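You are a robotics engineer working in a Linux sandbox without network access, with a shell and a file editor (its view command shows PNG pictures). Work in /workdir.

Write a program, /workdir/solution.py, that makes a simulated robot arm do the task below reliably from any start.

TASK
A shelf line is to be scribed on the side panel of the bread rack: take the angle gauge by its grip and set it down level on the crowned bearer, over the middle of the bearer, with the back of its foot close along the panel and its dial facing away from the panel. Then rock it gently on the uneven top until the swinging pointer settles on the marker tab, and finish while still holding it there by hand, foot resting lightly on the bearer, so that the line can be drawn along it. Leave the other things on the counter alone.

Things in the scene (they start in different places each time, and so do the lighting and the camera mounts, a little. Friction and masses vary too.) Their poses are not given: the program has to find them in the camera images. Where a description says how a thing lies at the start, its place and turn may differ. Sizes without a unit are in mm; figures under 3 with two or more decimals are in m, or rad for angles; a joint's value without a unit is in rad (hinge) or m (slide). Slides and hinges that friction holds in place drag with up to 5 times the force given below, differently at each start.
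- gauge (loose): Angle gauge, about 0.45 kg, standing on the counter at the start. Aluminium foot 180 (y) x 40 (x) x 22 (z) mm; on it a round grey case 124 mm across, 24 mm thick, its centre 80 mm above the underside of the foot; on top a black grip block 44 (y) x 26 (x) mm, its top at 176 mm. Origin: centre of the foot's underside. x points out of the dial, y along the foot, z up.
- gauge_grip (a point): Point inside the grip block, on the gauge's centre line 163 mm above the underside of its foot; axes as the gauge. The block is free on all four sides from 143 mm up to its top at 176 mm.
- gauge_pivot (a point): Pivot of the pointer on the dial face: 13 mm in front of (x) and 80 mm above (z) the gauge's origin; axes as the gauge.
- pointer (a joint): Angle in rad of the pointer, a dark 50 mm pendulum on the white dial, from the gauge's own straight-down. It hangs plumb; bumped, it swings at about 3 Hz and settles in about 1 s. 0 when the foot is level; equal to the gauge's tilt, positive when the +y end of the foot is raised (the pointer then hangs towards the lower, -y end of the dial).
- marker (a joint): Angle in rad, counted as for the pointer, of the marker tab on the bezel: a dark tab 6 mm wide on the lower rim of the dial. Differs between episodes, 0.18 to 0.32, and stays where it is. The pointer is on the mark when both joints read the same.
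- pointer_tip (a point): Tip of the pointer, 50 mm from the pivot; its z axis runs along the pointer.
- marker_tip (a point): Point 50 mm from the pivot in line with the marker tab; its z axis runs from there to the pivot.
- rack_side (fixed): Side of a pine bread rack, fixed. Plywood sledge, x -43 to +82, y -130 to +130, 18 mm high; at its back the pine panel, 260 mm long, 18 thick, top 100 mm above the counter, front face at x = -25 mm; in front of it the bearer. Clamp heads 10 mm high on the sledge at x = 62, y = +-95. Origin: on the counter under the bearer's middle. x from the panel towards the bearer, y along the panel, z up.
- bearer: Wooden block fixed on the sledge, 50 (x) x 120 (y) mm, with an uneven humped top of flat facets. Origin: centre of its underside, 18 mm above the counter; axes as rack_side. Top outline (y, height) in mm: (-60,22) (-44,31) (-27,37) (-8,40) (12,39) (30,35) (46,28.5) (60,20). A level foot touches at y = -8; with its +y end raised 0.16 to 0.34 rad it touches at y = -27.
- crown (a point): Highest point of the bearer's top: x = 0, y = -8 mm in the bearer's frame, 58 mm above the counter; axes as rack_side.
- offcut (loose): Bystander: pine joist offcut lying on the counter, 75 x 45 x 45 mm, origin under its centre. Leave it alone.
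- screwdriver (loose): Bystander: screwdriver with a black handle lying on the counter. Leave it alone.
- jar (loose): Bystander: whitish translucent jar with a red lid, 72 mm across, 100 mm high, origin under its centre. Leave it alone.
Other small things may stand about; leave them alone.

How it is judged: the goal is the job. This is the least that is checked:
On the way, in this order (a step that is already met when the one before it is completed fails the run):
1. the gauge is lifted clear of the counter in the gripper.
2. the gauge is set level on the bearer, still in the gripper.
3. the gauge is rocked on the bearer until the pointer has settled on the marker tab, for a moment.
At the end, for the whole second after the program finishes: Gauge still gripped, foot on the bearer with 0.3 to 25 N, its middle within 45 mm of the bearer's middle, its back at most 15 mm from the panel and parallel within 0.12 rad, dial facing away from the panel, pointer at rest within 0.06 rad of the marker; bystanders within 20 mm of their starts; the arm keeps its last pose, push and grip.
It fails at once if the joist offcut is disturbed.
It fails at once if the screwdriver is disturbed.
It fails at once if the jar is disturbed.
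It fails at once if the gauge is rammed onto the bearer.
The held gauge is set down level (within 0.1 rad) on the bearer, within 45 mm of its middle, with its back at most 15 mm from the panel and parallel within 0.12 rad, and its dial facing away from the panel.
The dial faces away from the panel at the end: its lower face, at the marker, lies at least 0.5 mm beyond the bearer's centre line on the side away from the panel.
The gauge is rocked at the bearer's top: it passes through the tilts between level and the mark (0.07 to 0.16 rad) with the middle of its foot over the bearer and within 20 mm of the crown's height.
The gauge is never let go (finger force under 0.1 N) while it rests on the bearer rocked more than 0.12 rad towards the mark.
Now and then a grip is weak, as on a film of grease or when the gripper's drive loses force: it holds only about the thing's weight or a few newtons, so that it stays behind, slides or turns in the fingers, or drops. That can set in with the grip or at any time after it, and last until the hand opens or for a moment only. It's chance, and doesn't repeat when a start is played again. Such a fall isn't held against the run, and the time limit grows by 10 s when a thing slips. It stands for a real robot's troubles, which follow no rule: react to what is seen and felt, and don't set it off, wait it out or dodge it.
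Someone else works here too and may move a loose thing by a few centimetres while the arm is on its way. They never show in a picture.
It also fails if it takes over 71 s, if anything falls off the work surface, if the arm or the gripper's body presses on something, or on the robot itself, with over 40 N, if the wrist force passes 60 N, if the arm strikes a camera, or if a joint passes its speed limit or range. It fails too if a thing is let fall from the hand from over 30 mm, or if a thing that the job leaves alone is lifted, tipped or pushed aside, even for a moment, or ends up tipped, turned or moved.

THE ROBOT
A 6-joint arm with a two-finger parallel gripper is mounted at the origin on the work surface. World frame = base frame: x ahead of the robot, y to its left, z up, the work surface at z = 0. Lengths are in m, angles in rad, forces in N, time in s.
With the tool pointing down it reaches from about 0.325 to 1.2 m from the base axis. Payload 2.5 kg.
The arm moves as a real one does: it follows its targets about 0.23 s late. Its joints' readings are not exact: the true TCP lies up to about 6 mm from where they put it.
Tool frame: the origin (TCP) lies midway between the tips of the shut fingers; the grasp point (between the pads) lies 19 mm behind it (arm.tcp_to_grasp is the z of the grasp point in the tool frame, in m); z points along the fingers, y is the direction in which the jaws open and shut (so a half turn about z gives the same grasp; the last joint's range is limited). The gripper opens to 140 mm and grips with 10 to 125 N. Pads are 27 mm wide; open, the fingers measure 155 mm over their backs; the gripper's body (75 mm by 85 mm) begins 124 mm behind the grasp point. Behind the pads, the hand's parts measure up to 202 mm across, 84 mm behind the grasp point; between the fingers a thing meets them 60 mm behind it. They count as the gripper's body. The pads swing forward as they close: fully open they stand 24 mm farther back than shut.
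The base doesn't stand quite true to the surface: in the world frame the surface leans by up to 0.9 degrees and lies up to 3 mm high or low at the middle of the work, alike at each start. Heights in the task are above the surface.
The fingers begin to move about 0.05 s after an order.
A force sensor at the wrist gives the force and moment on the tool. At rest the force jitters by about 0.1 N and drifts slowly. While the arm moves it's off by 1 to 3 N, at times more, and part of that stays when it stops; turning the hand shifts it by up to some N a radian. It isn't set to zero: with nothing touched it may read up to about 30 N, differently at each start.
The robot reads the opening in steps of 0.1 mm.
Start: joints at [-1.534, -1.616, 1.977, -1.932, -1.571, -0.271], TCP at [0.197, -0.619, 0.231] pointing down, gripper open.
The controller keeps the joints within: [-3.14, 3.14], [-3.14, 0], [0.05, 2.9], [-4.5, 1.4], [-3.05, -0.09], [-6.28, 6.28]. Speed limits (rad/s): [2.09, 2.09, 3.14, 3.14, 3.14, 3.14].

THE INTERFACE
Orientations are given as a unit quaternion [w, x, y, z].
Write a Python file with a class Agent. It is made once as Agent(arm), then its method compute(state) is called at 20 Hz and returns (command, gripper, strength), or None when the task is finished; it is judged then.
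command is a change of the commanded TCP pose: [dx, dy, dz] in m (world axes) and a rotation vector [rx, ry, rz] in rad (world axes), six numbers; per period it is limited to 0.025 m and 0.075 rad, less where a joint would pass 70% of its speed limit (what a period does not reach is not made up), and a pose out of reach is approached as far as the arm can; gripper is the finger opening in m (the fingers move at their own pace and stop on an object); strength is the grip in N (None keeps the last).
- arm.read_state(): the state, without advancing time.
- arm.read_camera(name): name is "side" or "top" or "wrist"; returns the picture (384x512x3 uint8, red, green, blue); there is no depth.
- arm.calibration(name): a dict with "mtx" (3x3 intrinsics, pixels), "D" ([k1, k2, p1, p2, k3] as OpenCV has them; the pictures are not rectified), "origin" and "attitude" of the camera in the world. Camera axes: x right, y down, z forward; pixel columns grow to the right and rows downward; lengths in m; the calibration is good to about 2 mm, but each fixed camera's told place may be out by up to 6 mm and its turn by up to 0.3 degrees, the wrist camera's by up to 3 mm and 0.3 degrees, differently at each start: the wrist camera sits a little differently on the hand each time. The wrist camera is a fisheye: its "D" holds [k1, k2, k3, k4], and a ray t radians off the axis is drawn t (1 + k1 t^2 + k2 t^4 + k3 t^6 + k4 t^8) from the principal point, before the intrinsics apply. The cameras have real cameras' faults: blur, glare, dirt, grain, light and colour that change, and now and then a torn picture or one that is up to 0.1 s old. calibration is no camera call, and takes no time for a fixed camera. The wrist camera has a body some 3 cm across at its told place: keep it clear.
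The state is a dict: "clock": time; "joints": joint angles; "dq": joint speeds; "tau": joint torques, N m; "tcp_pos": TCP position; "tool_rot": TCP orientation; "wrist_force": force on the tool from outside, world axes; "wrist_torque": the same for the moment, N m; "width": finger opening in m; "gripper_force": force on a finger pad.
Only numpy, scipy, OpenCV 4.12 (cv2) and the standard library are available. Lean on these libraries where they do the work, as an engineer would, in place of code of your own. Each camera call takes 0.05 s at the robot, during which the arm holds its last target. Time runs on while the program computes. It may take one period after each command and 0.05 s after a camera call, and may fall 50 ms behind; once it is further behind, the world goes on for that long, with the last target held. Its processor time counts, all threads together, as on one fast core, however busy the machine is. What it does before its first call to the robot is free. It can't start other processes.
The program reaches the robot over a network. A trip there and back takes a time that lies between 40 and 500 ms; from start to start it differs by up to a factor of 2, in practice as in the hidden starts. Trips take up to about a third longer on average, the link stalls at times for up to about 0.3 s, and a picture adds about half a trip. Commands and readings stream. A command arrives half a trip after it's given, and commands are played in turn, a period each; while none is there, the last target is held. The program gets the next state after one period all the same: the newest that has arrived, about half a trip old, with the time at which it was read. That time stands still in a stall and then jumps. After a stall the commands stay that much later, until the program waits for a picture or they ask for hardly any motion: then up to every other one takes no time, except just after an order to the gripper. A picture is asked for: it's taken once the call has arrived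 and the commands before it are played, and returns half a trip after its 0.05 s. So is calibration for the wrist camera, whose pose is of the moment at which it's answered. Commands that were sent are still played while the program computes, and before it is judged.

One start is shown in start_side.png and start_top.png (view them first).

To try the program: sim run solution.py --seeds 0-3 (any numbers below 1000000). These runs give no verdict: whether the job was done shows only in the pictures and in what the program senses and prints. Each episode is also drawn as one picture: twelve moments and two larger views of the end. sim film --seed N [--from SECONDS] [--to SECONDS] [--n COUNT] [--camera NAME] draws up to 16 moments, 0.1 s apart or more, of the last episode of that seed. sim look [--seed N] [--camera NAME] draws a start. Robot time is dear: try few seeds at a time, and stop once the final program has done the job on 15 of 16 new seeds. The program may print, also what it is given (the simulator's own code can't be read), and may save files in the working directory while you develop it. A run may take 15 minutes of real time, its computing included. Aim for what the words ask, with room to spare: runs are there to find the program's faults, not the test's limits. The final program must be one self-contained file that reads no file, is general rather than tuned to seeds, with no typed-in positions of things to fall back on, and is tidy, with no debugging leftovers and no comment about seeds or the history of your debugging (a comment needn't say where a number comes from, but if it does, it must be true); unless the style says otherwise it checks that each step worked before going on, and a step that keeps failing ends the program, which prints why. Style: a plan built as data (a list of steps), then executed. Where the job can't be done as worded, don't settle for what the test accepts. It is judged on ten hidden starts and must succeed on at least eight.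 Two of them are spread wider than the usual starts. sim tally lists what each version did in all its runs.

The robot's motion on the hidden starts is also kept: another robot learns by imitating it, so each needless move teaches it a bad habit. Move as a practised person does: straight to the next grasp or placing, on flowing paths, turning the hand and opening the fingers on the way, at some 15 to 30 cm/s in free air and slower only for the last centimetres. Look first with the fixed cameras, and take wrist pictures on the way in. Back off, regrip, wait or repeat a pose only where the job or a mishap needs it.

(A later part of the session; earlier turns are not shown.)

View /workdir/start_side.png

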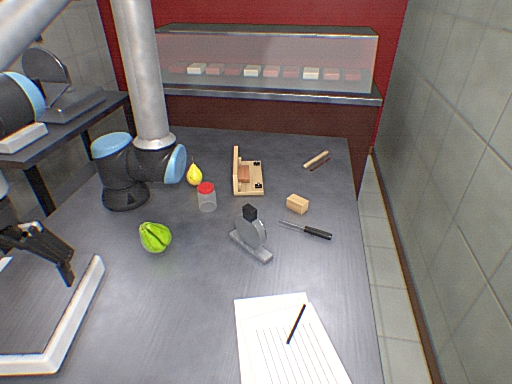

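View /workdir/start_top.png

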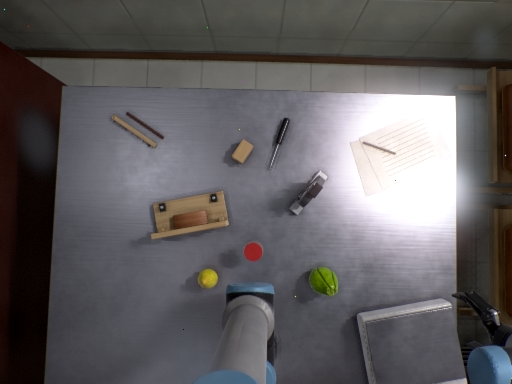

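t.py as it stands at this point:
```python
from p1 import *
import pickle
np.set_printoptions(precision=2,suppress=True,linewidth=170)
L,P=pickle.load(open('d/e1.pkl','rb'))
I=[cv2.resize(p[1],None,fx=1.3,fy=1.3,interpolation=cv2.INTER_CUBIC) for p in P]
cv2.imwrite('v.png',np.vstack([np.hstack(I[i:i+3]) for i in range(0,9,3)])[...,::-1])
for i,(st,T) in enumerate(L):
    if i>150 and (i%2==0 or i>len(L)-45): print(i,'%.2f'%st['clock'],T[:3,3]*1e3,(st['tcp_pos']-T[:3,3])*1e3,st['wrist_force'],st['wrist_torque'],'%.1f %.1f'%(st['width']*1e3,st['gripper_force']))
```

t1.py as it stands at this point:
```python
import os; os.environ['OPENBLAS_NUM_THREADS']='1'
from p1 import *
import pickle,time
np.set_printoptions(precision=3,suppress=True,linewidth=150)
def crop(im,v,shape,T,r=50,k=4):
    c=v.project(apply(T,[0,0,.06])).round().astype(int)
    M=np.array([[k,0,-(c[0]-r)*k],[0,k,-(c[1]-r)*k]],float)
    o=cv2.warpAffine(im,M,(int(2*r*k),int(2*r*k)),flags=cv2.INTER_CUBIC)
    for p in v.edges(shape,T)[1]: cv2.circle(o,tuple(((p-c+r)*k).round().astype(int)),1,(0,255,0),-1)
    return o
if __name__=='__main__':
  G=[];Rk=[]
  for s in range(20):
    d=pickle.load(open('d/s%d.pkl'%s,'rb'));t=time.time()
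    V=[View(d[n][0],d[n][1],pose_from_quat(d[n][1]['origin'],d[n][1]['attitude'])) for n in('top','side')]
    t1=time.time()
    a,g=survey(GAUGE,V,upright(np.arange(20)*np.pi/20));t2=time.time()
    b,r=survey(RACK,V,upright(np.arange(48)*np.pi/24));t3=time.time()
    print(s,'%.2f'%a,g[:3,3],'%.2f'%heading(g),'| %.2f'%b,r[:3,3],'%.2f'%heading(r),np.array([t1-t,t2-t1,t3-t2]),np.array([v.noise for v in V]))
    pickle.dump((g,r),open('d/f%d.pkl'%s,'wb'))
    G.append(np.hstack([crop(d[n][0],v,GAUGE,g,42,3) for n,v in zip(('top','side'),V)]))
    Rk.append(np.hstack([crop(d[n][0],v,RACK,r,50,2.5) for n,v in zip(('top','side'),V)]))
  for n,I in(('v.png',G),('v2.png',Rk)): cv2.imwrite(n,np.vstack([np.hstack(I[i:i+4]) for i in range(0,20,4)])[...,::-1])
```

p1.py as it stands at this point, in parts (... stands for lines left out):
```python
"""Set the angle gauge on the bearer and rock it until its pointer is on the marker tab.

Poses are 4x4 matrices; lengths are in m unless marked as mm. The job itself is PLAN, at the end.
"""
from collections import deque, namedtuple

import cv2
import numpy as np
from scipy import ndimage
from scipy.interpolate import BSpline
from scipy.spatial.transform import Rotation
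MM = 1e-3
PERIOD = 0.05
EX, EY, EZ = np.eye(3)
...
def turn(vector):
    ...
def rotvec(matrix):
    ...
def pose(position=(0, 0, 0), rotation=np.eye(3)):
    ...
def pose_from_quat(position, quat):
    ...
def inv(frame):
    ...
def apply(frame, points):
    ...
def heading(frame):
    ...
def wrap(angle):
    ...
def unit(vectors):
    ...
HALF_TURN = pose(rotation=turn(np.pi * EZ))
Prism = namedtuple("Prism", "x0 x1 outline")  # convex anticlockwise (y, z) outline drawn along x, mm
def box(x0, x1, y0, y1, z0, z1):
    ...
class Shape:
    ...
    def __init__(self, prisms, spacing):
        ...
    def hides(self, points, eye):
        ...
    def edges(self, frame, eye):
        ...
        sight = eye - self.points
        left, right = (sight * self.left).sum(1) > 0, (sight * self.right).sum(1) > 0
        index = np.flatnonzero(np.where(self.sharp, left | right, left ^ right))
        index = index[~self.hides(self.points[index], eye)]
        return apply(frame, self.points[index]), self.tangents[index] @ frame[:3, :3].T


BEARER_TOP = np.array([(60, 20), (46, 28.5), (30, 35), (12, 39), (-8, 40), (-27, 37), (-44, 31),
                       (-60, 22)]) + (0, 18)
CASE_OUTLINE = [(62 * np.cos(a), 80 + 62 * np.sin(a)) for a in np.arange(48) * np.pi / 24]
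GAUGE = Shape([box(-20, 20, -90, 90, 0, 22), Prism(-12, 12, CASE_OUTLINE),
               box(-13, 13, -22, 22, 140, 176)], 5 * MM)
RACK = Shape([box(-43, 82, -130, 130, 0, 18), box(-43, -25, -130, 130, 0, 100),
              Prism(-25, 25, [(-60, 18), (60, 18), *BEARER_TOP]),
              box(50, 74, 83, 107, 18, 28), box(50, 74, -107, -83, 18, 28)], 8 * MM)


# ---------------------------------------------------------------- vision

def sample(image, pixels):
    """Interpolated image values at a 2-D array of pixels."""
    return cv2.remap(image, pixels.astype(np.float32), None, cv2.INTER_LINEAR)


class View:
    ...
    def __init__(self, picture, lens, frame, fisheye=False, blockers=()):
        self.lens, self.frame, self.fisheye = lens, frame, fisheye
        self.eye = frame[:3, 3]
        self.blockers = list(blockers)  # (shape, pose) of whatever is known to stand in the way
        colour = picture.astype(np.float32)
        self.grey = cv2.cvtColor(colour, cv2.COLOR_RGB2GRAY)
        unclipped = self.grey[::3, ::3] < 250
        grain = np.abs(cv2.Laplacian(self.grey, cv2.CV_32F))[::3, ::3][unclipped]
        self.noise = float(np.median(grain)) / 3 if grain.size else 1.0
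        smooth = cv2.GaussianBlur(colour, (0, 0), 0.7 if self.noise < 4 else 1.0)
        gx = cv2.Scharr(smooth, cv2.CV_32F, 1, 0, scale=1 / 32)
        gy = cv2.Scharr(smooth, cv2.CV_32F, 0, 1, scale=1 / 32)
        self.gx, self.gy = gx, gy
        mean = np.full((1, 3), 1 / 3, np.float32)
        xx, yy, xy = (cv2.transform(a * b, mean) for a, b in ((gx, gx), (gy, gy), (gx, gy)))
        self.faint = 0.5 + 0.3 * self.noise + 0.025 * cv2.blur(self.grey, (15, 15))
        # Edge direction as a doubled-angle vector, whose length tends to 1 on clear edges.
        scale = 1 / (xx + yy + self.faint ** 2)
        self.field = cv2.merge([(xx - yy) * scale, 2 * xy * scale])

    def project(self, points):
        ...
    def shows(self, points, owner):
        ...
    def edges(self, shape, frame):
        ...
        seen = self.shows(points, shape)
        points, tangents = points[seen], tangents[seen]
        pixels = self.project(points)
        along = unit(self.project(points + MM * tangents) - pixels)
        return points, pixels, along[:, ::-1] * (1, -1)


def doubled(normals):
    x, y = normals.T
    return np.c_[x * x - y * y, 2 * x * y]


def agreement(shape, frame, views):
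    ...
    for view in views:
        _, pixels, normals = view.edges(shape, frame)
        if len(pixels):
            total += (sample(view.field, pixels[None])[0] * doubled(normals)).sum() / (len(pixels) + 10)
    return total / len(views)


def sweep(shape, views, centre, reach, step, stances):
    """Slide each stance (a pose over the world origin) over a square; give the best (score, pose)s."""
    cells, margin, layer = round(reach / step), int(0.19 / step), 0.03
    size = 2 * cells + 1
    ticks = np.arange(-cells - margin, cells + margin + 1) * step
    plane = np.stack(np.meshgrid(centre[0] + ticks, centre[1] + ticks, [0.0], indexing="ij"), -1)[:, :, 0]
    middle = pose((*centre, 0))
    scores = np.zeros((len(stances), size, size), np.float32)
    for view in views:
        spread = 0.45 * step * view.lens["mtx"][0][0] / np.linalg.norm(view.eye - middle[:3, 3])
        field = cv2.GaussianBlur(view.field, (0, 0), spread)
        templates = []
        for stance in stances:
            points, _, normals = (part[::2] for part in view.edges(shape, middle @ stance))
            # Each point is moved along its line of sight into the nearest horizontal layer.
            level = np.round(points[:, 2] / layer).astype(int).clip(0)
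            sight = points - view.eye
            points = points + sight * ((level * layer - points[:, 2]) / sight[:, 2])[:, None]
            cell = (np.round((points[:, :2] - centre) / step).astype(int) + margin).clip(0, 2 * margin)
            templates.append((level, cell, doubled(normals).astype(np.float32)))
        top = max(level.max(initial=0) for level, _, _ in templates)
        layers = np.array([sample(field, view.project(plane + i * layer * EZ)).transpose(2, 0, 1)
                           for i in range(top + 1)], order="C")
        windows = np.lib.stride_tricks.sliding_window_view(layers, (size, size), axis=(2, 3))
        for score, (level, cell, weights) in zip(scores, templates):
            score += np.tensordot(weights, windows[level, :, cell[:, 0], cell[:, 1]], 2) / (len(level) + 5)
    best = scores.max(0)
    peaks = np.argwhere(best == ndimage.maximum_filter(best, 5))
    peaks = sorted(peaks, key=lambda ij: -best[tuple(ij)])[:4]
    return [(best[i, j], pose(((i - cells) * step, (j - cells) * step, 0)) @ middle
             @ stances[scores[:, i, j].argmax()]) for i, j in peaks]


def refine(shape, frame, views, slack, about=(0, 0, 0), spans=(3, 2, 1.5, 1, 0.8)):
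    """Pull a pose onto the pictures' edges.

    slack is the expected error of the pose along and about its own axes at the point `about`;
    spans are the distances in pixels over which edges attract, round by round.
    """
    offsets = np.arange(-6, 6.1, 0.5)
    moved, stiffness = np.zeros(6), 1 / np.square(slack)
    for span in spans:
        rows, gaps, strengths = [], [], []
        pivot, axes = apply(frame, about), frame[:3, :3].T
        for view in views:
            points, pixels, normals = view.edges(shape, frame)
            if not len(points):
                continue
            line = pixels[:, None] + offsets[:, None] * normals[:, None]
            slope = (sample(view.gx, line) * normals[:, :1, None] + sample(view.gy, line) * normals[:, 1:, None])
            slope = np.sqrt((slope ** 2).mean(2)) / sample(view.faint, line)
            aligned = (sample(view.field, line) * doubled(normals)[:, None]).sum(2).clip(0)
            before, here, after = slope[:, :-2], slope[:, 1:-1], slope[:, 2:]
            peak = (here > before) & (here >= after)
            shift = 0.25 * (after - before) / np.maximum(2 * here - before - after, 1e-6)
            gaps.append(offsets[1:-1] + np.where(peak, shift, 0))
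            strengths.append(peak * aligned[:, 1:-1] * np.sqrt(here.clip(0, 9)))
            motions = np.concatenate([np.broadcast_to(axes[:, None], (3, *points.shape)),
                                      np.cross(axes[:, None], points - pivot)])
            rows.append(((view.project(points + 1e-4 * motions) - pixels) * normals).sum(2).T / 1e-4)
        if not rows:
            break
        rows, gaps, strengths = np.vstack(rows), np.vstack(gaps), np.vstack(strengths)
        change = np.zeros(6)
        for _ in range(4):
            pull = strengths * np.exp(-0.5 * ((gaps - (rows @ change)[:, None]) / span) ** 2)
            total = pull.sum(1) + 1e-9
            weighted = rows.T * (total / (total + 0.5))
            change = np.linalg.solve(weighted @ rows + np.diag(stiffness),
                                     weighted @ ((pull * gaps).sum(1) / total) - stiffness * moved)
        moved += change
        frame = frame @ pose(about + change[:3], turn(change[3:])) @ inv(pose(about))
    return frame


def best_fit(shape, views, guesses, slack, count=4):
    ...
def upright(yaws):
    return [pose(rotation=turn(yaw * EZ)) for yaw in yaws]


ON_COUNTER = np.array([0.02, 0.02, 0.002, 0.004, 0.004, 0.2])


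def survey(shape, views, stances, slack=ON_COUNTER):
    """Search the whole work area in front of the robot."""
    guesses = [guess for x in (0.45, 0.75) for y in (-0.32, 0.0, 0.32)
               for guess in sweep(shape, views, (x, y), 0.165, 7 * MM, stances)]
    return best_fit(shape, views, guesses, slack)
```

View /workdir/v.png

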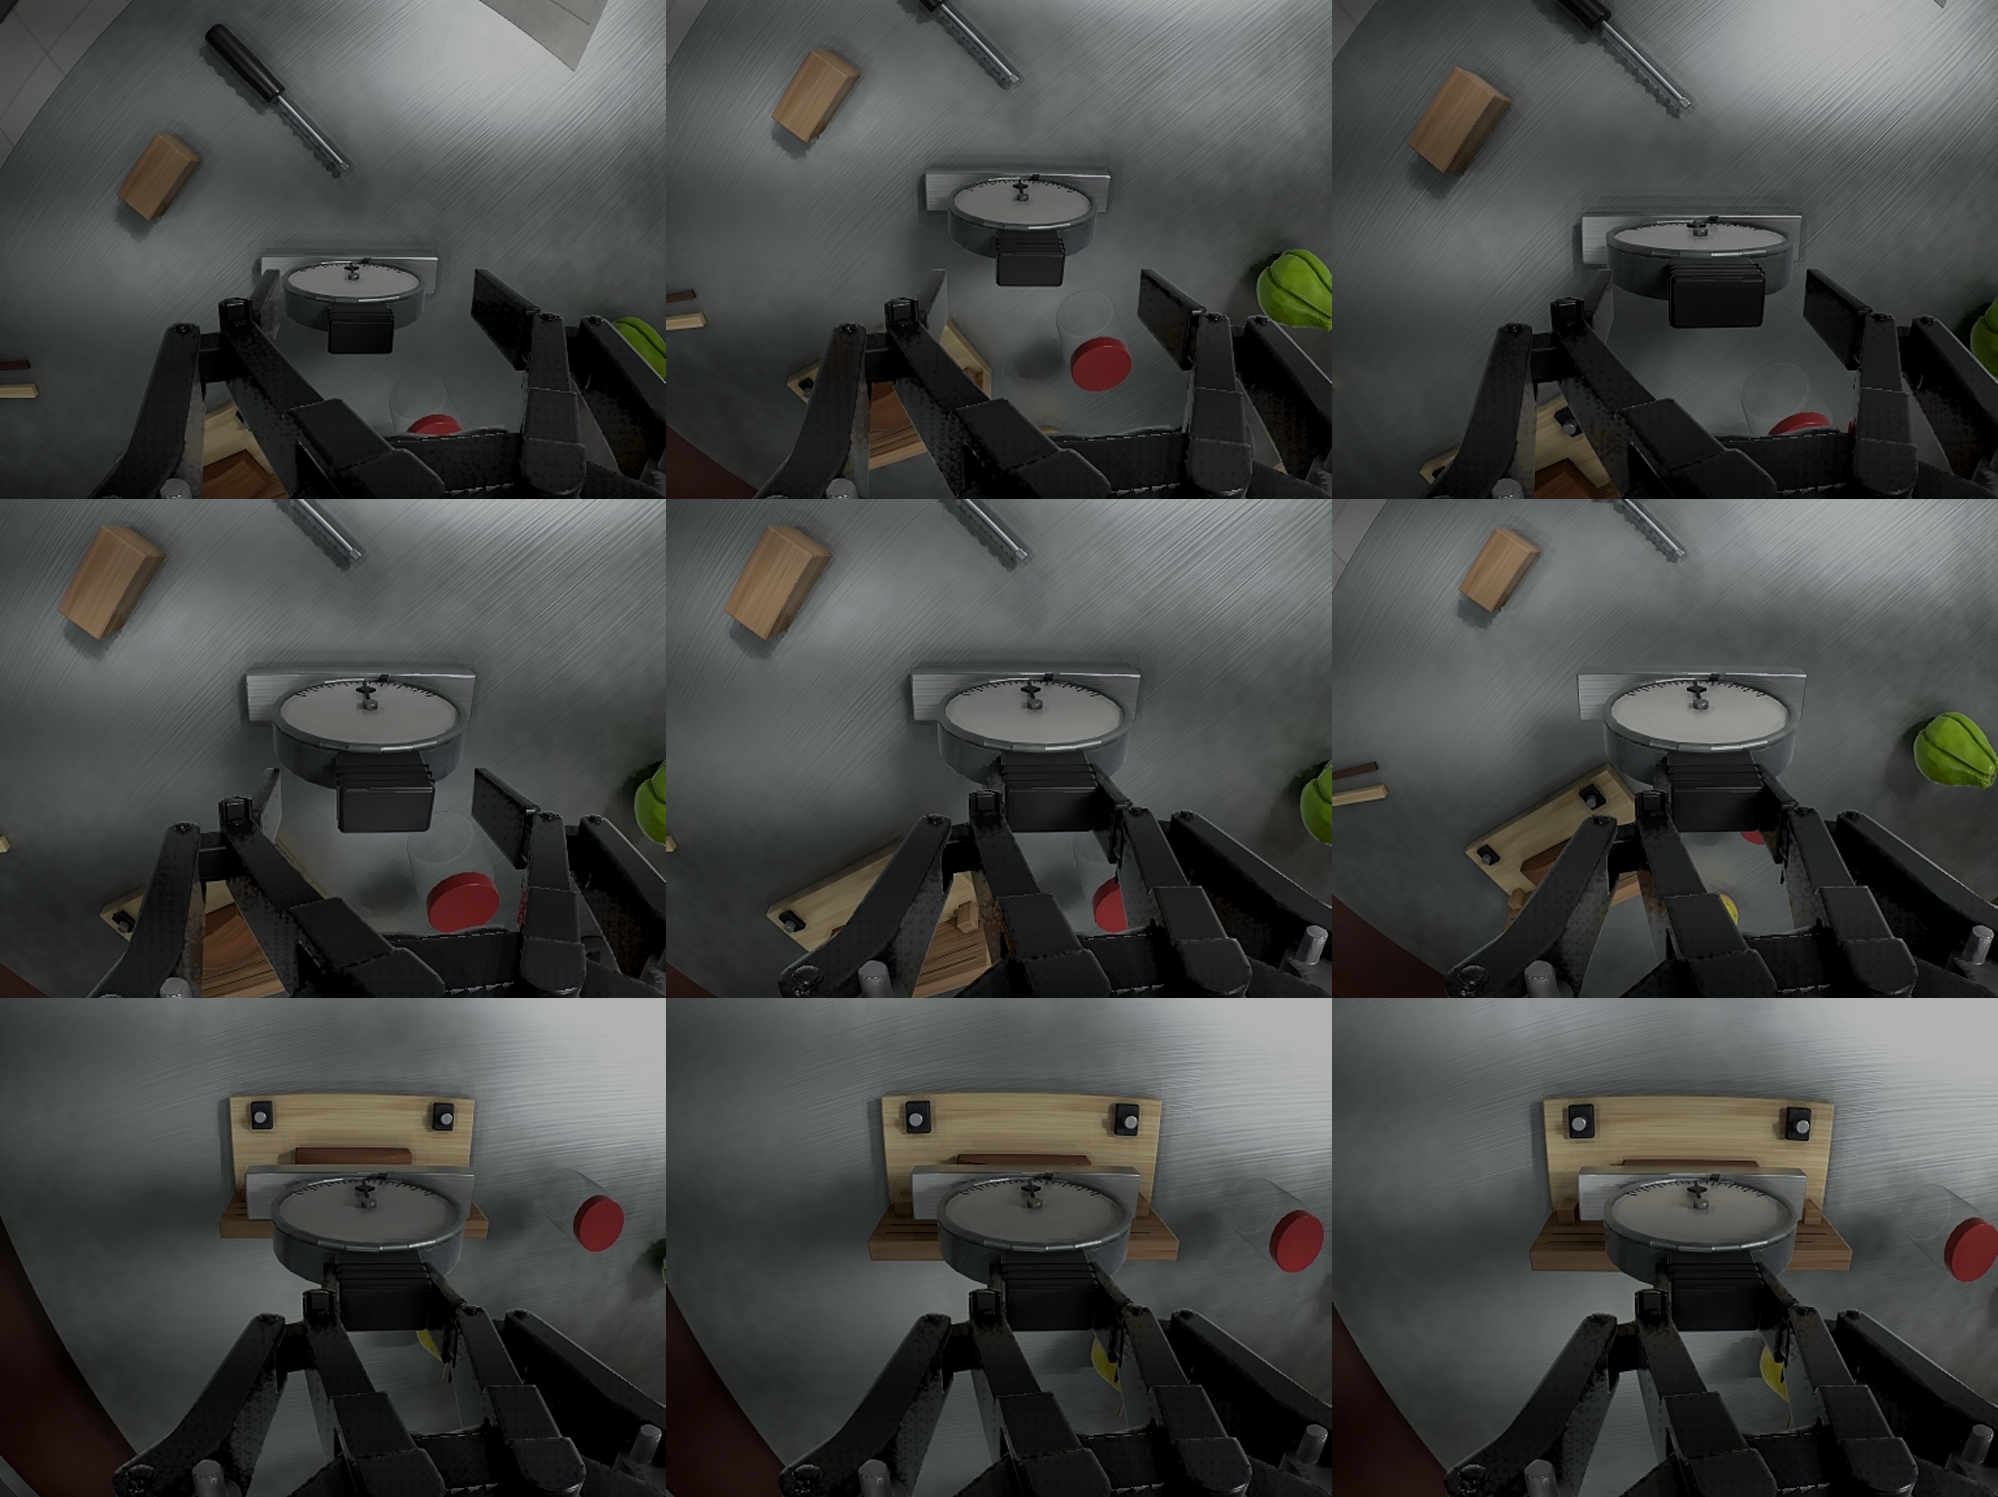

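```bash
cd /workdir; cat > t.py <<'E'
from p1 import *
import pickle
np.set_printoptions(precision=2,suppress=True,linewidth=170)
L,P=pickle.load(open('d/e1.pkl','rb'))
DOWN=np.diag([1.,-1,-1]);H=lambda x,z,l:pose((x,0,z),turn(l*EY)@DOWN)@pose((0,0,.0188))
g=pose([ 0.55844146,-0.05774512,-0.00440475],turn(EZ*-.7546));_,r=pickle.load(open('d/f12.pkl','rb'))
O=[];F=[]
def zoom(im,c,k,sz,pts=()):
    M=np.array([[k,0,sz[0]/2-c[0]*k],[0,k,sz[1]/2-c[1]*k]],float);o=cv2.warpAffine(im,M,sz,flags=cv2.INTER_CUBIC)
    o=cv2.convertScaleAbs(o,alpha=1.7)
    for p in pts: cv2.circle(o,tuple((M@[*p,1]).round().astype(int)),1,(0,255,0),-1)
    return o
for i,(n,im,c,st) in enumerate(P):
    C=pose_from_quat(c['origin'],c['attitude']);T=pose_from_quat(st['tcp_pos'],st['tool_rot']);v=View(im,c,C,True)
    g0=g if i<4 else T@inv(H(0,.163,.25))
    g1=refine(GAUGE,g0,[v],np.array([.01,.01,.01,.02,.02,.1]))
    print(n,(inv(T)@C)[:3,3]*1e3,'G',(inv(g0)@g1)[:3,3]*1e3,rotvec((inv(g0)@g1)[:3,:3])*1e3,'%.2f'%agreement(GAUGE,g1,[v]))
    pts=list(v.edges(GAUGE,g1)[1])
    if i>5:
        v.blockers=[(GAUGE,g1)];r1=refine(RACK,r,[v],np.array([.01,.01,.01,.02,.02,.1]),spans=(4,4,3,2,1,1,.8))
        print('    R',r1[:3,3]*1e3,rotvec(r1[:3,:3])*1e3,'%.2f'%agreement(RACK,r1,[v]),'rel',(inv(r1)@g1)[:3,3]*1e3,rotvec((inv(r1)@g1)[:3,:3])*1e3)
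        pts+=list(v.edges(RACK,r1)[1])
    if i==8: O=[np.hstack([zoom(im,(280,160),3.6,(1000,700)),zoom(im,(280,160),3.6,(1000,700),pts)])]
    if i==5: Z=np.hstack([zoom(im,(282,150),14,(1000,700)),zoom(im,(280,190),5.4,(1000,700),pts)])
    if i in(0,2,3,8):
        y,z=np.meshgrid(np.linspace(-70,70,500),np.linspace(140,0,500))
        F.append(cv2.convertScaleAbs(cv2.remap(im,v.project(apply(g1,np.stack([y*0+13,y,z],-1)*MM)).astype(np.float32),None,cv2.INTER_CUBIC),alpha=1.7))
cv2.imwrite('v.png',np.vstack(O+[Z,np.hstack(F)])[...,::-1])
E
python3 t.py
```

View /workdir/v.png

```text
look [  68.49  -22.95 -224.1 ] G [ 0.1   1.8  -1.02] [10.25 12.66 -0.15] 0.60
look lean [  68.49  -22.96 -224.09] G [-0.52  0.49  0.74] [10.3  19.18  3.54] 0.57
at [  68.49  -22.96 -224.1 ] G [3.21 0.4  0.69] [12.71  2.25 -7.53] 0.61
at lean [  68.49  -22.96 -224.1 ] G [ 1.8  -0.3   0.46] [ 7.82  1.79 -2.67] 0.55
shut [  68.49  -22.96 -224.1 ] G [ 2.    0.34 -0.91] [ 5.34 -4.27 -1.77] 0.53
up [  68.49  -22.96 -224.1 ] G [ 2.45  0.39 -1.91] [  5.46 -10.91   8.18] 0.49
over [  68.49  -22.96 -224.1 ] G [3.75 1.28 1.04] [ 9.54 -2.52 -3.3 ] 0.64
    R [466.   244.34   0.85] [   1.5     8.98 -191.51] 0.69 rel [ 16.25  -0.15 129.88] [  8.62 -10.77  -4.27]
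low [  68.49  -22.96 -224.1 ] G [4.24 0.82 3.97] [ 7.77  6.44 -0.3 ] 0.66
    R [466.26 243.36  -0.05] [   5.99    9.74 -192.96] 0.72 rel [ 9.69  0.63 71.72] [ 2.46 -2.99  0.24]
on [  68.49  -22.96 -224.1 ] G [3.1  0.44 4.09] [ 5.45 13.2  -1.76] 0.64
    R [466.1  243.23   0.38] [   4.21   13.81 -191.98] 0.71 rel [ 9.62  0.44 55.55] [ 2.76 -1.98 -2.21]
```

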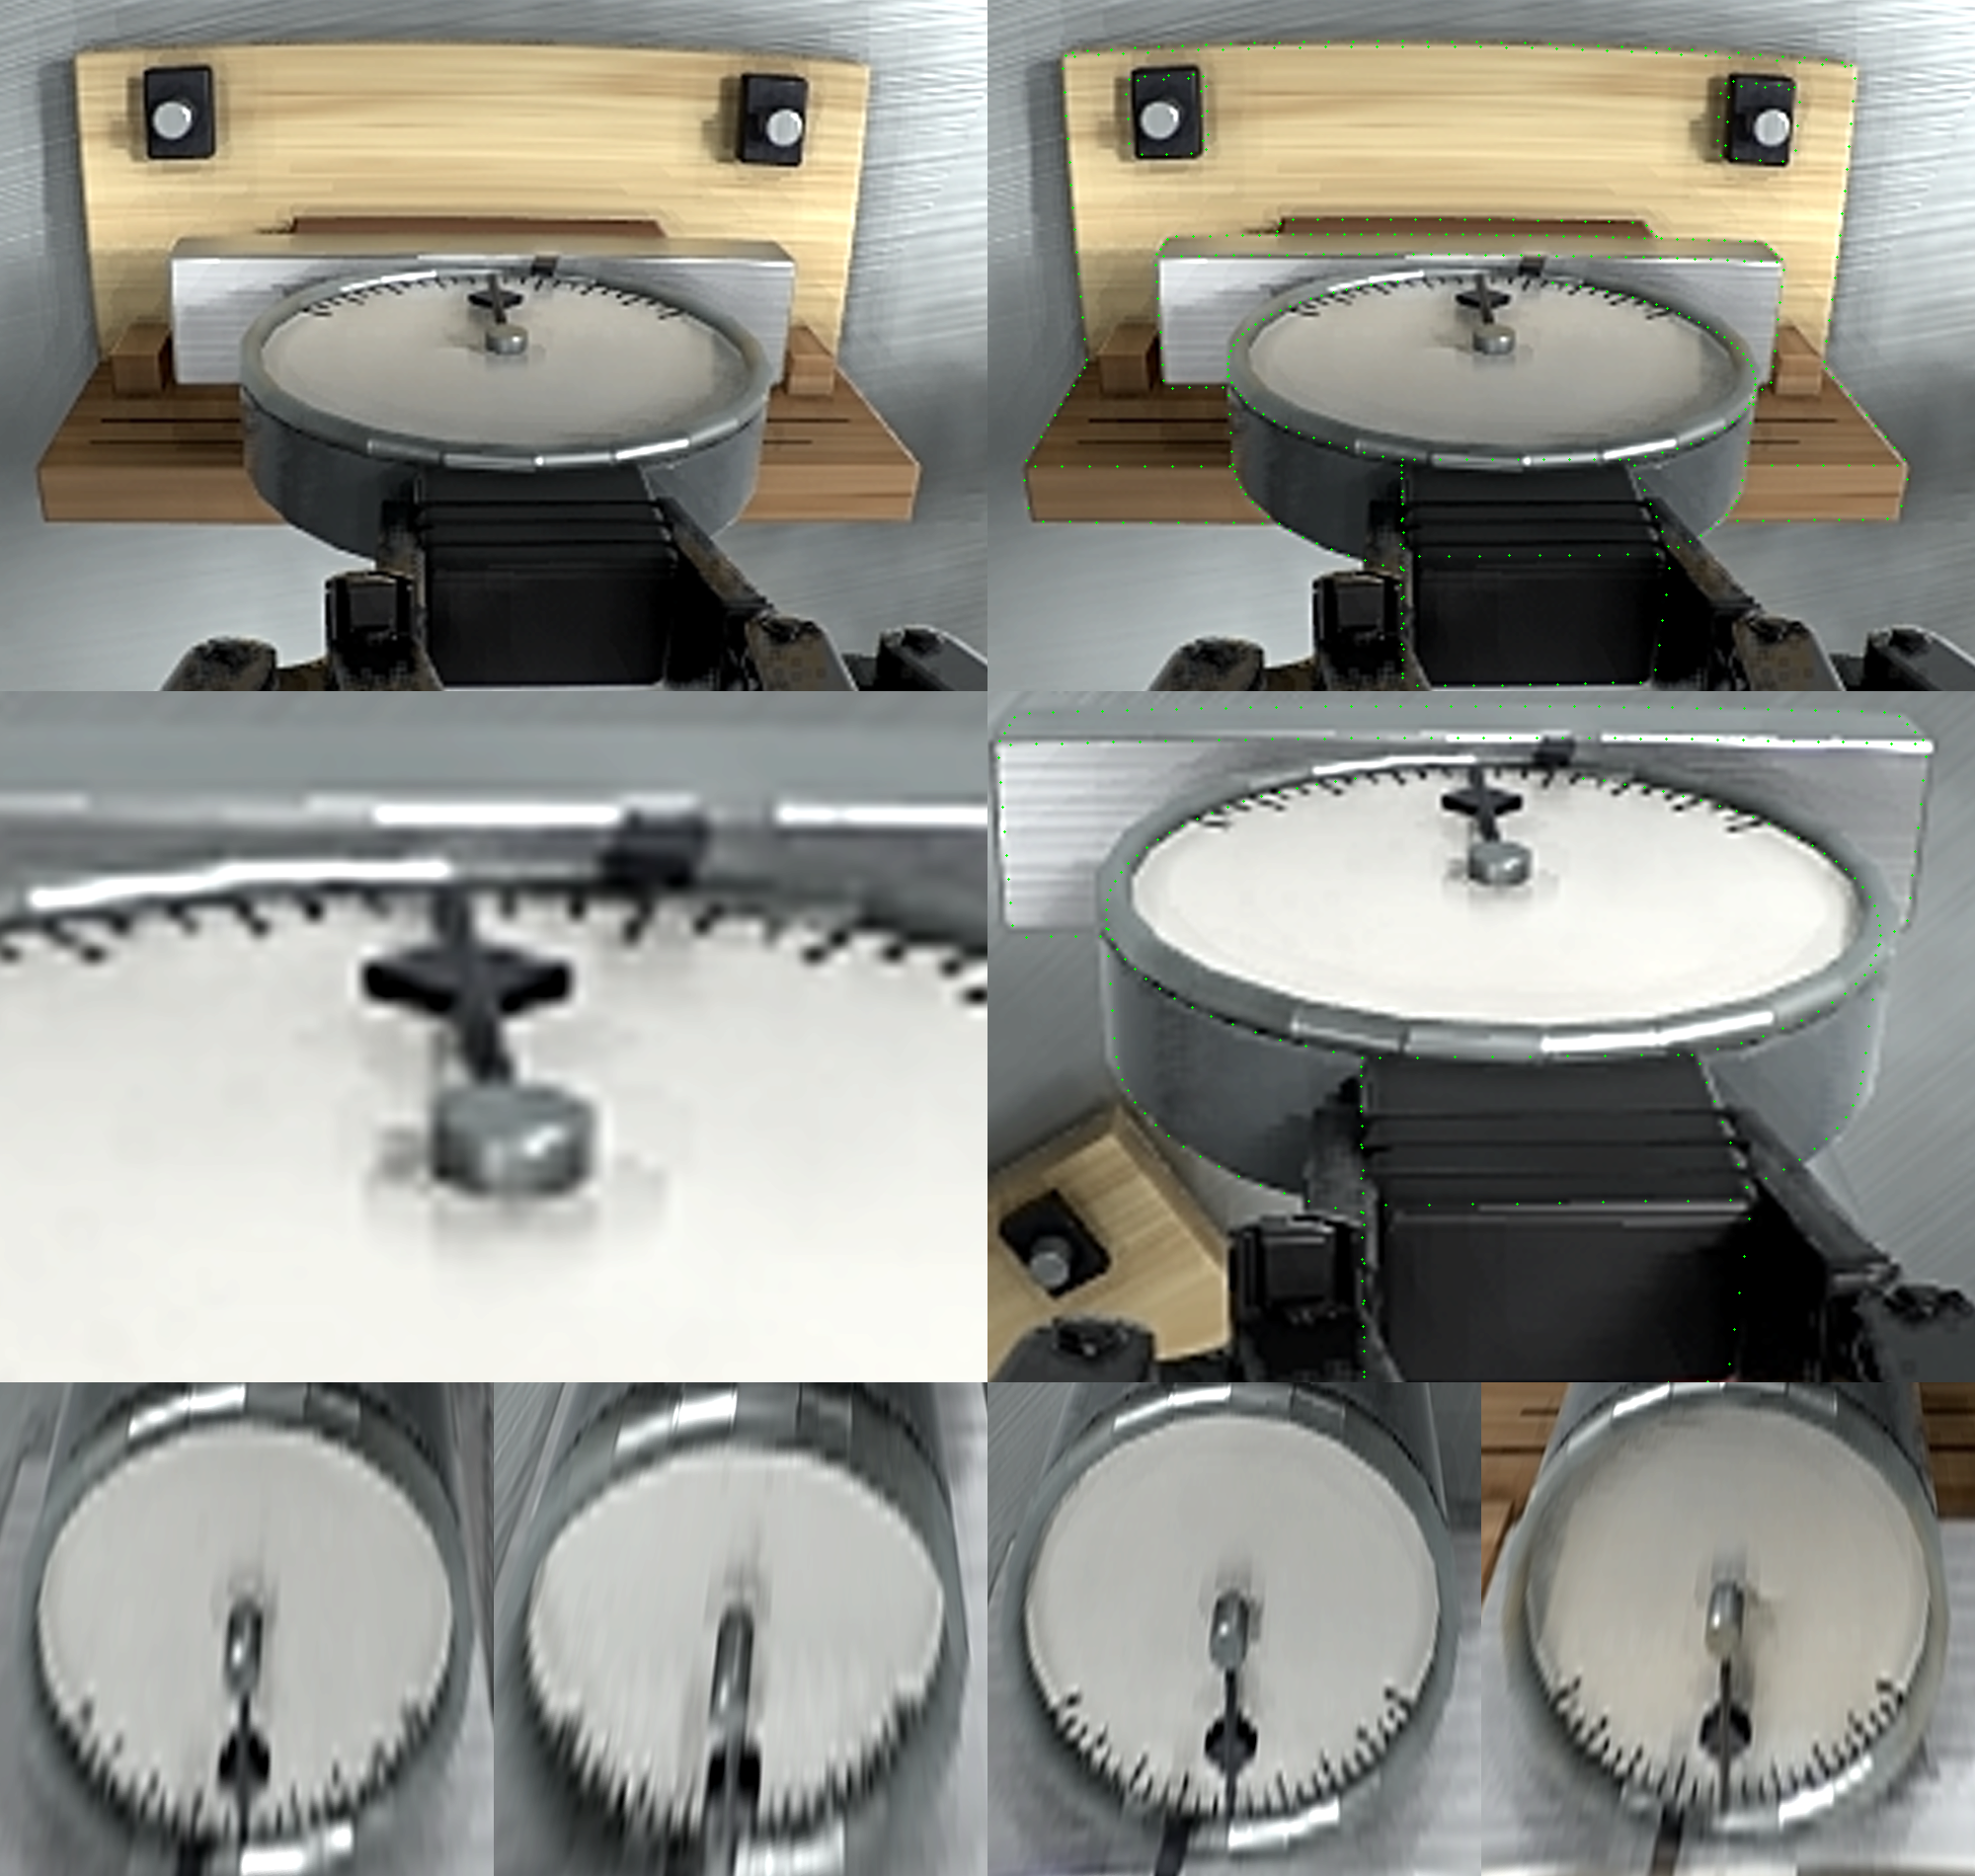

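```bash
cd /workdir; python3 - <<'E'
s=open('p1.py').read()
s=s.replace('''BEARER_TOP =''','''class BezelShape(Shape):
    """The gauge with the round rim of its dial, for when the dial's side is known."""

    RING_X, RING_RADIUS, TUBE_RADIUS = 13 * MM, 59.5 * MM, 2.5 * MM

    def edges(self, frame, eye):
        points, tangents = super().edges(frame, eye)
        local, eye = apply(inv(frame), points), apply(inv(frame), eye)
        if eye[0] < self.RING_X:
            return points, tangents
        covered = np.isclose(local[:, 0], 12 * MM)
        angles = np.arange(72) * np.pi / 36
        spokes = np.c_[0 * angles, np.cos(angles), np.sin(angles)]
        ring = (self.RING_X, 0, PIVOT[2]) + self.RING_RADIUS * spokes
        along = np.cross(EX, spokes)
        aside = self.TUBE_RADIUS * unit(np.cross(eye - ring, along))
        along = along @ frame[:3, :3].T
        return (np.vstack([points[~covered], apply(frame, ring + aside), apply(frame, ring - aside)]),
                np.vstack([tangents[~covered], along, along]))


PIVOT = np.array([13, 0, 80]) * MM
GRIP = np.array([0, 0, 163]) * MM
BEARER_TOP =''',1)
a=s.index('GAUGE = Shape');b=s.index('# ---------------------------------------------------------------- vision')
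s=s[:a]+'''GAUGE_PARTS = [box(-20, 20, -90, 90, 0, 22), Prism(-12, 12, CASE_OUTLINE), box(-13, 13, -22, 22, 136, 176)]
RACK_PARTS = [box(-43, 82, -130, 130, 0, 18), box(-43, -25, -130, 130, 0, 100),
              Prism(-25, 25, [(-60, 18), (60, 18), *BEARER_TOP]),
              box(46, 78, 84, 106, 18, 26), box(46, 78, -106, -84, 18, 26)]
GAUGE, ROUGH_GAUGE = BezelShape(GAUGE_PARTS, 4 * MM), Shape(GAUGE_PARTS, 9 * MM)
RACK, ROUGH_RACK = Shape(RACK_PARTS, 7 * MM), Shape(RACK_PARTS, 18 * MM)


'''+s[b:]
a=s.index('def sweep');b=s.index('def refine')
s=s[:a]+'''def sweep(shape, views, centre, reach, step, stances):
    """Slide each stance (a pose over the world origin) over a rectangle; give the best (score, pose)s."""
    cells, margin, layer = np.round(np.divide(reach, step)).astype(int), int(0.17 / step), 0.03
    size = tuple(2 * cells + 1)
    ticks = [at + np.arange(-n - margin, n + margin + 1) * step for at, n in zip(centre, cells)]
    plane = np.stack(np.meshgrid(*ticks, [0.0], indexing="ij"), -1)[:, :, 0]
    middle = pose((*centre, 0))
    scores = np.zeros((len(stances), *size), np.float32)
    for view in views:
        spread = 0.45 * step * view.lens["mtx"][0][0] / np.linalg.norm(view.eye - middle[:3, 3])
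        field = cv2.GaussianBlur(view.field, (0, 0), spread)
        templates = []
        for stance in stances:
            points, tangents = shape.edges(middle @ stance, view.eye)
            weights = doubled(view.outline(points, tangents)[1]).astype(np.float32)
            # Each point is moved along its line of sight into the nearest horizontal layer.
            level = np.round(points[:, 2] / layer).astype(int).clip(0)
            sight = points - view.eye
            points = points + sight * ((level * layer - points[:, 2]) / sight[:, 2])[:, None]
            cell = (np.round((points[:, :2] - centre) / step).astype(int) + margin).clip(0, 2 * margin)
            templates.append((level, cell, weights))
        top = max(level.max() for level, _, _ in templates)
        layers = np.array([sample(field, view.project(plane + i * layer * EZ)).transpose(2, 0, 1)
                           for i in range(top + 1)], order="C")
        windows = np.lib.stride_tricks.sliding_window_view(layers, size, axis=(2, 3))
        for score, (level, cell, weights) in zip(scores, templates):
            score += np.tensordot(weights, windows[level, :, cell[:, 0], cell[:, 1]], 2) / len(level)
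    best = scores.max(0)
    peaks = np.argwhere(best == ndimage.maximum_filter(best, 5))
    peaks = sorted(peaks, key=lambda ij: -best[tuple(ij)])[:4]
    return [(best[i, j], pose((ticks[0][i + margin], ticks[1][j + margin], 0)) @ stances[scores[:, i, j].argmax()])
            for i, j in peaks]


'''+s[b:]
a=s.index('    def shows');b=s.index('def doubled')
s=s[:a]+'''    def shows(self, points):
        pixels = self.project(points)
        seen = ((pixels > 3) & (pixels < np.array(self.grey.shape[::-1]) - 4)).all(1)
        for shape, frame in self.blockers:
            seen &= ~shape.hides(apply(inv(frame), points), apply(inv(frame), self.eye))
        return seen

    def outline(self, points, tangents):
        """Pixels and picture normals of points on edges."""
        pixels = self.project(points)
        return pixels, unit(self.project(points + MM * tangents) - pixels)[:, ::-1] * (1, -1)

    def edges(self, shape, frame):
        """World points, pixels and picture normals of the shape's visible edges."""
        points, tangents = shape.edges(frame, self.eye)
        seen = self.shows(points)
        return points[seen], *self.outline(points[seen], tangents[seen])

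    def past(self, shape, frame):
        """This view for seeking other things: the shape hides them, and its own edges are spent."""
        other = copy.copy(self)
        other.blockers = self.blockers + [(shape, frame)]
        other.field = self.field.copy()
        points, tangents = shape.edges(frame, self.eye)
        strokes = self.project(np.stack([points - 4 * MM * tangents, points + 4 * MM * tangents], 1))
        cv2.polylines(other.field, np.round(strokes).astype(np.int32), False, (0, 0), 2)
        return other


'''+s[b:]
s=s.replace('from collections','import copy\nfrom collections')
a=s.index('def survey')
s=s[:a]+'''def survey(shape, views, stances, tiles):
    """Guesses from the whole counter in front of the robot, searched in tiles by tiles parts."""
    corner, extent = np.array([0.28, -0.52]), np.array([0.58, 1.04]) / tiles
    return [guess for tile in np.ndindex(tiles, tiles)
            for guess in sweep(shape, views, corner + extent * np.add(tile, 0.5), extent / 2, 8 * MM, stances)]


def dial_evidence(view, gauge):
    """Above 0 if the dial is on the +x side of the pose, below 0 if not, 0 if the view can't tell."""
    sight = unit(apply(inv(gauge), view.eye) - PIVOT[2] * EZ)
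    side = np.sign(sight[0])
    y, z = np.meshgrid(np.arange(-24, 25), np.arange(38, 68, 2))
    face = view.project(apply(gauge, np.stack([np.full(y.shape, 15 * side), y, z], -1) * MM))
    profile = ndimage.uniform_filter1d(sample(view.grey, face).mean(0), 3)
    pointer = profile[18:31].min()
    beside = min(profile[4:16].mean(), profile[33:45].mean())
    return side, abs(sight[0]), 1 - pointer / (beside + 1e-6)
'''
open('p1.py','w').write(s)
E
cat > t2.py <<'E'
from t1 import *
for s in range(20):
    d=pickle.load(open('d/s%d.pkl'%s,'rb'));t=time.time()
    V=[View(d[n][0],d[n][1],pose_from_quat(d[n][1]['origin'],d[n][1]['attitude'])) for n in('top','side')]
    t1=time.time()
    gr=survey(ROUGH_RACK,V[:1],upright(np.arange(48)*np.pi/24),1);b,r=best_fit(ROUGH_RACK,V,gr,ON_COUNTER);t2=time.time()
    W=[v.past(RACK,r) for v in V]
    gg=survey(ROUGH_GAUGE,W,upright(np.arange(18)*np.pi/18),2);a,g=best_fit(ROUGH_GAUGE,W,gg,ON_COUNTER);t3=time.time()
    m=lambda G,T:np.array([max([s for s,f in G if (np.linalg.norm(f[:2,3]-T[:2,3])<.03)==k]) for k in(True,False)])
    print(s,'%.2f'%a,g[:3,3],'%.2f'%heading(g),m(gg,g),'| %.2f'%b,m(gr,r),np.array([t2-t1,t3-t2]),*[np.array(dial_evidence(v,refine(ROUGH_GAUGE,g,[v],np.array([.005,.005,.005,.004,.004,.02])))) for v in W])
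    pickle.dump((g,r),open('d/f%d.pkl'%s,'wb'))
E
python3 t2.py
cat > t3.py <<'E'
from t1 import *
L,P=pickle.load(open('d/e1.pkl','rb'))
DOWN=np.diag([1.,-1,-1]);H=lambda x,z,l:pose((x,0,z),turn(l*EY)@DOWN)@pose((0,0,.0188))
g=pose([ 0.55844146,-0.05774512,-0.00440475],turn(EZ*-.7546))
D=[]
for i,(n,im,c,st) in enumerate(P):
    C=pose_from_quat(c['origin'],c['attitude']);T=pose_from_quat(st['tcp_pos'],st['tool_rot']);D.append((View(im,c,C,True),g if i<4 else T@inv(H(0,.163,.25))))
R=[]
for x in(11.5,12,12.5,13,13.5,14):
 for r in(59,59.5,60,60.5,61):
  for t in(1.5,2,2.5,3):
    GAUGE.RING_X,GAUGE.RING_RADIUS,GAUGE.TUBE_RADIUS=x*MM,r*MM,t*MM
    F=[refine(GAUGE,g0,[v],np.array([.01,.01,.01,.02,.02,.1])) for v,g0 in D]
    R.append((np.mean([agreement(GAUGE,f,[v]) for f,(v,_) in zip(F,D)]),x,r,t,np.array([np.r_[(inv(g0)@f)[:3,3],rotvec((inv(g0)@f)[:3,:3])] for f,(_,g0) in zip(F,D)]).T*1e3))
R.sort(key=lambda r:-r[0])
for r in R[:8]:print(r[:4])
print(R[0][4].round(1))
E
python3 t3.py
```

```text
0 0.47 [ 0.551  0.343 -0.002] 0.24 [0.759 0.671] | 0.62 [0.518 0.34 ] [0.147 0.264] [-1.     0.154  0.209] [-1.     0.109 -0.096]
1 0.59 [ 0.603 -0.14  -0.007] 1.70 [0.85 0.65] | 0.65 [0.467 0.368] [0.149 0.243] [1.    0.127 0.003] [-1.     0.76   0.546]
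2 0.53 [ 0.522  0.315 -0.002] 2.73 [0.905 0.582] | 0.65 [0.501 0.333] [0.13  0.224] [-1.     0.062 -0.446] [-1.     0.451  0.674]
3 0.45 [ 0.532 -0.219  0.002] 1.42 [0.714 0.504] | 0.55 [0.486 0.335] [0.146 0.238] [1.    0.147 0.241] [-1.     0.668  0.011]
4 0.41 [ 0.622 -0.097 -0.   ] 2.62 [0.589 0.638] | 0.57 [0.583 0.366] [0.112 0.264] [1.    0.132 0.069] [-1.     0.438  0.744]
5 0.46 [ 0.512 -0.069  0.   ] 2.08 [0.775 0.654] | 0.48 [0.537 0.339] [0.148 0.29 ] [1.    0.058 0.171] [-1.     0.752 -0.03 ]
6 0.53 [0.607 0.109 0.003] 2.01 [0.823 0.621] | 0.58 [0.459 0.336] [0.134 0.253] [-1.     0.035  0.079] [-1.     0.784  0.06 ]
7 0.43 [ 0.551 -0.06   0.004] 1.24 [0.649 0.571] | 0.63 [0.566 0.369] [0.146 0.267] [-1.     0.006  0.224] [-1.     0.703  0.012]
8 0.48 [ 0.561  0.153 -0.004] 0.58 [0.691 0.631] | 0.63 [0.488 0.335] [0.147 0.25 ] [-1.     0.143 -0.026] [-1.     0.341 -0.016]
9 0.43 [ 0.607 -0.212  0.003] 2.23 [0.627 0.553] | 0.44 [0.429 0.346] [0.141 0.274] [1.    0.19  0.369] [-1.     0.623 -0.018]
10 0.45 [0.506 0.114 0.001] 0.91 [0.65  0.657] | 0.66 [0.476 0.341] [0.134 0.289] [-1.     0.113  0.007] [-1.     0.542 -0.017]
11 0.49 [ 0.427 -0.273 -0.007] 2.87 [0.639 0.556] | 0.64 [0.496 0.299] [0.123 0.247] [1.    0.025 0.148] [-1.     0.456 -0.012]
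12 0.46 [ 0.558 -0.061  0.004] 2.40 [0.707 0.577] | 0.60 [0.503 0.363] [0.132 0.261] [ 1.     0.089 -0.134] [-1.     0.614  0.713]
13 0.34 [ 0.47  -0.138  0.001] 2.46 [0.537 0.584] | 0.46 [0.49  0.369] [0.141 0.288] [ 1.     0.065 -0.17 ] [-1.     0.637 -0.035]
14 0.43 [ 0.469 -0.284 -0.009] 2.30 [0.607 0.605] | 0.63 [0.555 0.412] [0.132 0.327] [1.    0.153 0.379] [-1.     0.655 -0.001]
15 0.44 [ 0.66  -0.186 -0.001] 2.81 [0.693 0.652] | 0.64 [0.507 0.38 ] [0.167 0.294] [1.    0.182 0.099] [-1.     0.295 -0.007]
16 0.45 [ 0.526 -0.136 -0.005] 3.03 [0.683 0.64 ] | 0.64 [0.531 0.333] [0.147 0.288] [ 1.     0.076 -0.012] [-1.     0.244  0.771]
17 0.41 [ 0.493  0.114 -0.003] 2.24 [0.7   0.619] | 0.53 [0.516 0.408] [0.186 0.256] [-1.     0.051  0.311] [-1.     0.757  0.434]
18 0.39 [ 0.452 -0.2   -0.001] 0.27 [0.565 0.5  ] | 0.57 [0.433 0.334] [0.18 0.31] [1.    0.063 0.326] [ 1.     0.042 -0.04 ]
19 0.49 [ 0.536 -0.044 -0.004] 2.54 [0.673 0.651] | 0.58 [0.626 0.369] [0.128 0.267] [ 1.     0.048 -0.061] [-1.     0.546  0.585]
(np.float64(0.6126600010443037), 14, 59.5, 2.5)
(np.float64(0.611565136053175), 14, 59.5, 2)
(np.float64(0.6111193954950412), 14, 60, 2.5)
(np.float64(0.6087552499585581), 14, 60, 2)
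(np.float64(0.608108215615927), 14, 59, 2.5)
(np.float64(0.6077814585329299), 14, 59, 2)
(np.float64(0.6046135993079185), 13.5, 59.5, 2)
(np.float64(0.6034547215462551), 13.5, 59.5, 2.5)
[[ 0.7 -0.1  3.4  2.9  2.8  3.9  3.9  4.1  2.9]
 [ 2.3  1.1  0.6  0.5  1.1  1.1  1.1  0.8  0.4]
 [ 1.   1.7  1.3  2.1  0.9  0.7  1.1  2.8  3.1]
 [12.5 12.8 12.8 11.3  7.1  7.1  7.7  7.4  5.6]
 [14.9 19.1  2.6  3.1 -0.3 -7.5 -5.2  0.1  7.2]
 [-3.3 -4.8 -8.6 -5.1 -7.7  2.8  1.2  2.   1.2]]
/workdir/p1.py:293: RuntimeWarning: invalid value encountered in divide
  slope = np.sqrt((slope ** 2).mean(2)) / sample(view.faint, line)
```

```bash
cd /workdir; sed -i 's/for x in(11.5,12,12.5,13,13.5,14)/for x in(14,14.5,15)/; s/for r in(59,59.5,60,60.5,61)/for r in(59,59.5,60)/' t3.py; python3 t3.py 2>/dev/null | head -4
python3 - <<'E'
s=open('p1.py').read()
s=s.replace("= 13 * MM, 59.5","= 14 * MM, 59.5")
s=s.replace("None, cv2.INTER_LINEAR)","None, cv2.INTER_LINEAR, borderMode=cv2.BORDER_REPLICATE)")
a=s.index('def dial_evidence')
s=s[:a]+'''def grip_darkness(views, gauge):
    """How much darker than its surroundings the place of the black grip looks, 0 to 0.5."""
    spots = apply(gauge, GRIP + MM * np.array([(0, y, z) for y in (-12, 0, 12) for z in (-4, 5)]))
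    shades = []
    for view in views:
        pixels = view.project(spots)[None]
        shades.append(1 - np.median(sample(view.grey, pixels) / (sample(view.ambient, pixels) + 1)))
    return np.clip(shades, 0, 0.5).mean()


def favour_dark_grip(views, guesses):
    return [(score * (0.5 + grip_darkness(views, frame)), frame) for score, frame in guesses]


def dial_side(view, gauge):
    """1 if the dial is on the +x side of the pose, -1 if on the other, 0 if the view can't tell."""
    facing = unit(apply(inv(gauge), view.eye) - PIVOT[2] * EZ)[0]
    side = int(np.sign(facing))
    y, z = np.meshgrid(np.arange(-24, 25), np.arange(38, 68, 2))
    face = apply(gauge, np.stack([np.full(y.shape, 15 * side), y, z], -1) * MM)
    if abs(facing) < (0.16 if view.fisheye else 0.22) or not view.shows(face[7, 4:45:4]).all():
        return 0
    profile = ndimage.uniform_filter1d(sample(view.grey, view.project(face)).mean(0), 3)
    pointer_contrast = 1 - profile[18:31].min() / (min(profile[4:16].mean(), profile[33:45].mean()) + 1e-6)
    return side if pointer_contrast > 0.28 else -side if pointer_contrast < 0.13 else 0


DIAL_ANGLES = np.arange(-0.6, 0.9, 0.005)


def dark_band(view, gauge, heights, radii, width):
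    """For each of DIAL_ANGLES, how clearly a dark band `width` rad wide crosses an arc (mm) of the dial."""
    x, r, angle = np.meshgrid(heights, radii, DIAL_ANGLES, indexing="ij")
    arcs = np.stack([x, -r * np.sin(angle), -r * np.cos(angle)], -1) * MM + PIVOT[2] * EZ
    shade = sample(view.grey, view.project(apply(gauge, arcs.reshape(-1, len(DIAL_ANGLES), 3))))
    shade = np.log(shade + 8).mean(0)
    half = round(width / 2 / 0.005)
    rise = ndimage.gaussian_filter1d(shade, half / 3, order=1) * half
    into, out_of = -np.roll(rise, half), np.roll(rise, -half)
    return np.minimum(into, out_of) + (into + out_of) / 2


def marker_signal(view, gauge):
    return dark_band(view, gauge, (16, 17, 18), (56, 58, 60), 0.105)


def pointer_signal(view, gauge):
    return dark_band(view, gauge, (15.5, 16.5), (30, 32, 34), 0.42)


def strongest(signal, low, high):
    """The angle between low and high at which a dial signal peaks, and the peak's height."""
    index = np.where((DIAL_ANGLES >= low) & (DIAL_ANGLES <= high), signal, -np.inf).argmax()
    return DIAL_ANGLES[index], signal[index]
'''
s=s.replace("        self.faint =","        self.ambient = cv2.blur(self.grey, (101, 101) if fisheye else (41, 41))\n        self.faint =")
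open('p1.py','w').write(s)
E
cat > t2.py <<'E'
from t1 import *
for s in range(20):
    d=pickle.load(open('d/s%d.pkl'%s,'rb'));t=time.time()
    V=[View(d[n][0],d[n][1],pose_from_quat(d[n][1]['origin'],d[n][1]['attitude'])) for n in('top','side')]
    g,r=pickle.load(open('d/f%d.pkl'%s,'rb'))
    W=[v.past(RACK,r) for v in V]
    gg=favour_dark_grip(W,survey(ROUGH_GAUGE,W,upright(np.arange(18)*np.pi/18),2))
    m=lambda G,T:np.array([max([s for s,f in G if (np.linalg.norm(f[:2,3]-T[:2,3])<.03)==k]) for k in(True,False)])
    F=[refine(ROUGH_GAUGE,f,W,ON_COUNTER) for _,f in gg];A=[(agreement(ROUGH_GAUGE,f,W),f) for f in F]
    print(s,m(gg,g),m(A,g),m(favour_dark_grip(W,A),g),'%.2f'%grip_darkness(W,g),dial_side(W[1],g))
E
python3 t2.py
```

```text
(np.float64(0.6232695259795205), 15, 60, 2.5)
(np.float64(0.6212806305931619), 15, 60, 2)
(np.float64(0.6209292054669749), 15, 59.5, 2.5)
(np.float64(0.619837683143025), 15, 59.5, 2)
0 [0.745 0.52 ] [0.468 0.421] [0.436 0.421] 0.42 0
1 [0.848 0.442] [0.587 0.293] [0.585 0.195] 0.50 -1
2 [0.905 0.437] [0.525 0.337] [0.525 0.253] 0.50 -1
3 [0.714 0.359] [0.449 0.297] [0.449 0.198] 0.50 1
4 [0.589 0.428] [0.414 0.331] [0.414 0.258] 0.50 -1
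5 [0.775 0.542] [0.458 0.401] [0.458 0.33 ] 0.50 1
6 [0.823 0.452] [0.529 0.34 ] [0.529 0.255] 0.50 1
7 [0.649 0.352] [0.427 0.341] [0.427 0.218] 0.50 1
8 [0.691 0.508] [0.477 0.393] [0.477 0.31 ] 0.50 1
9 [0.627 0.423] [0.43  0.315] [0.43  0.253] 0.50 1
10 [0.65  0.458] [0.446 0.396] [0.446 0.277] 0.50 1
11 [0.638 0.364] [0.486 0.323] [0.486 0.232] 0.50 1
12 [0.707 0.37 ] [0.456 0.328] [0.456 0.214] 0.50 -1
13 [0.524 0.511] [0.338 0.322] [0.338 0.242] 0.50 1
14 [0.5   0.396] [0.43  0.316] [0.349 0.226] 0.31 1
15 [0.661 0.386] [0.436 0.34 ] [0.416 0.258] 0.45 1
16 [0.672 0.48 ] [0.448 0.397] [0.43  0.306] 0.46 1
17 [0.7   0.488] [0.405 0.371] [0.405 0.265] 0.50 -1
18 [0.507 0.345] [0.391 0.343] [0.367 0.257] 0.44 0
19 [0.673 0.503] [0.488 0.363] [0.488 0.254] 0.50 -1
```

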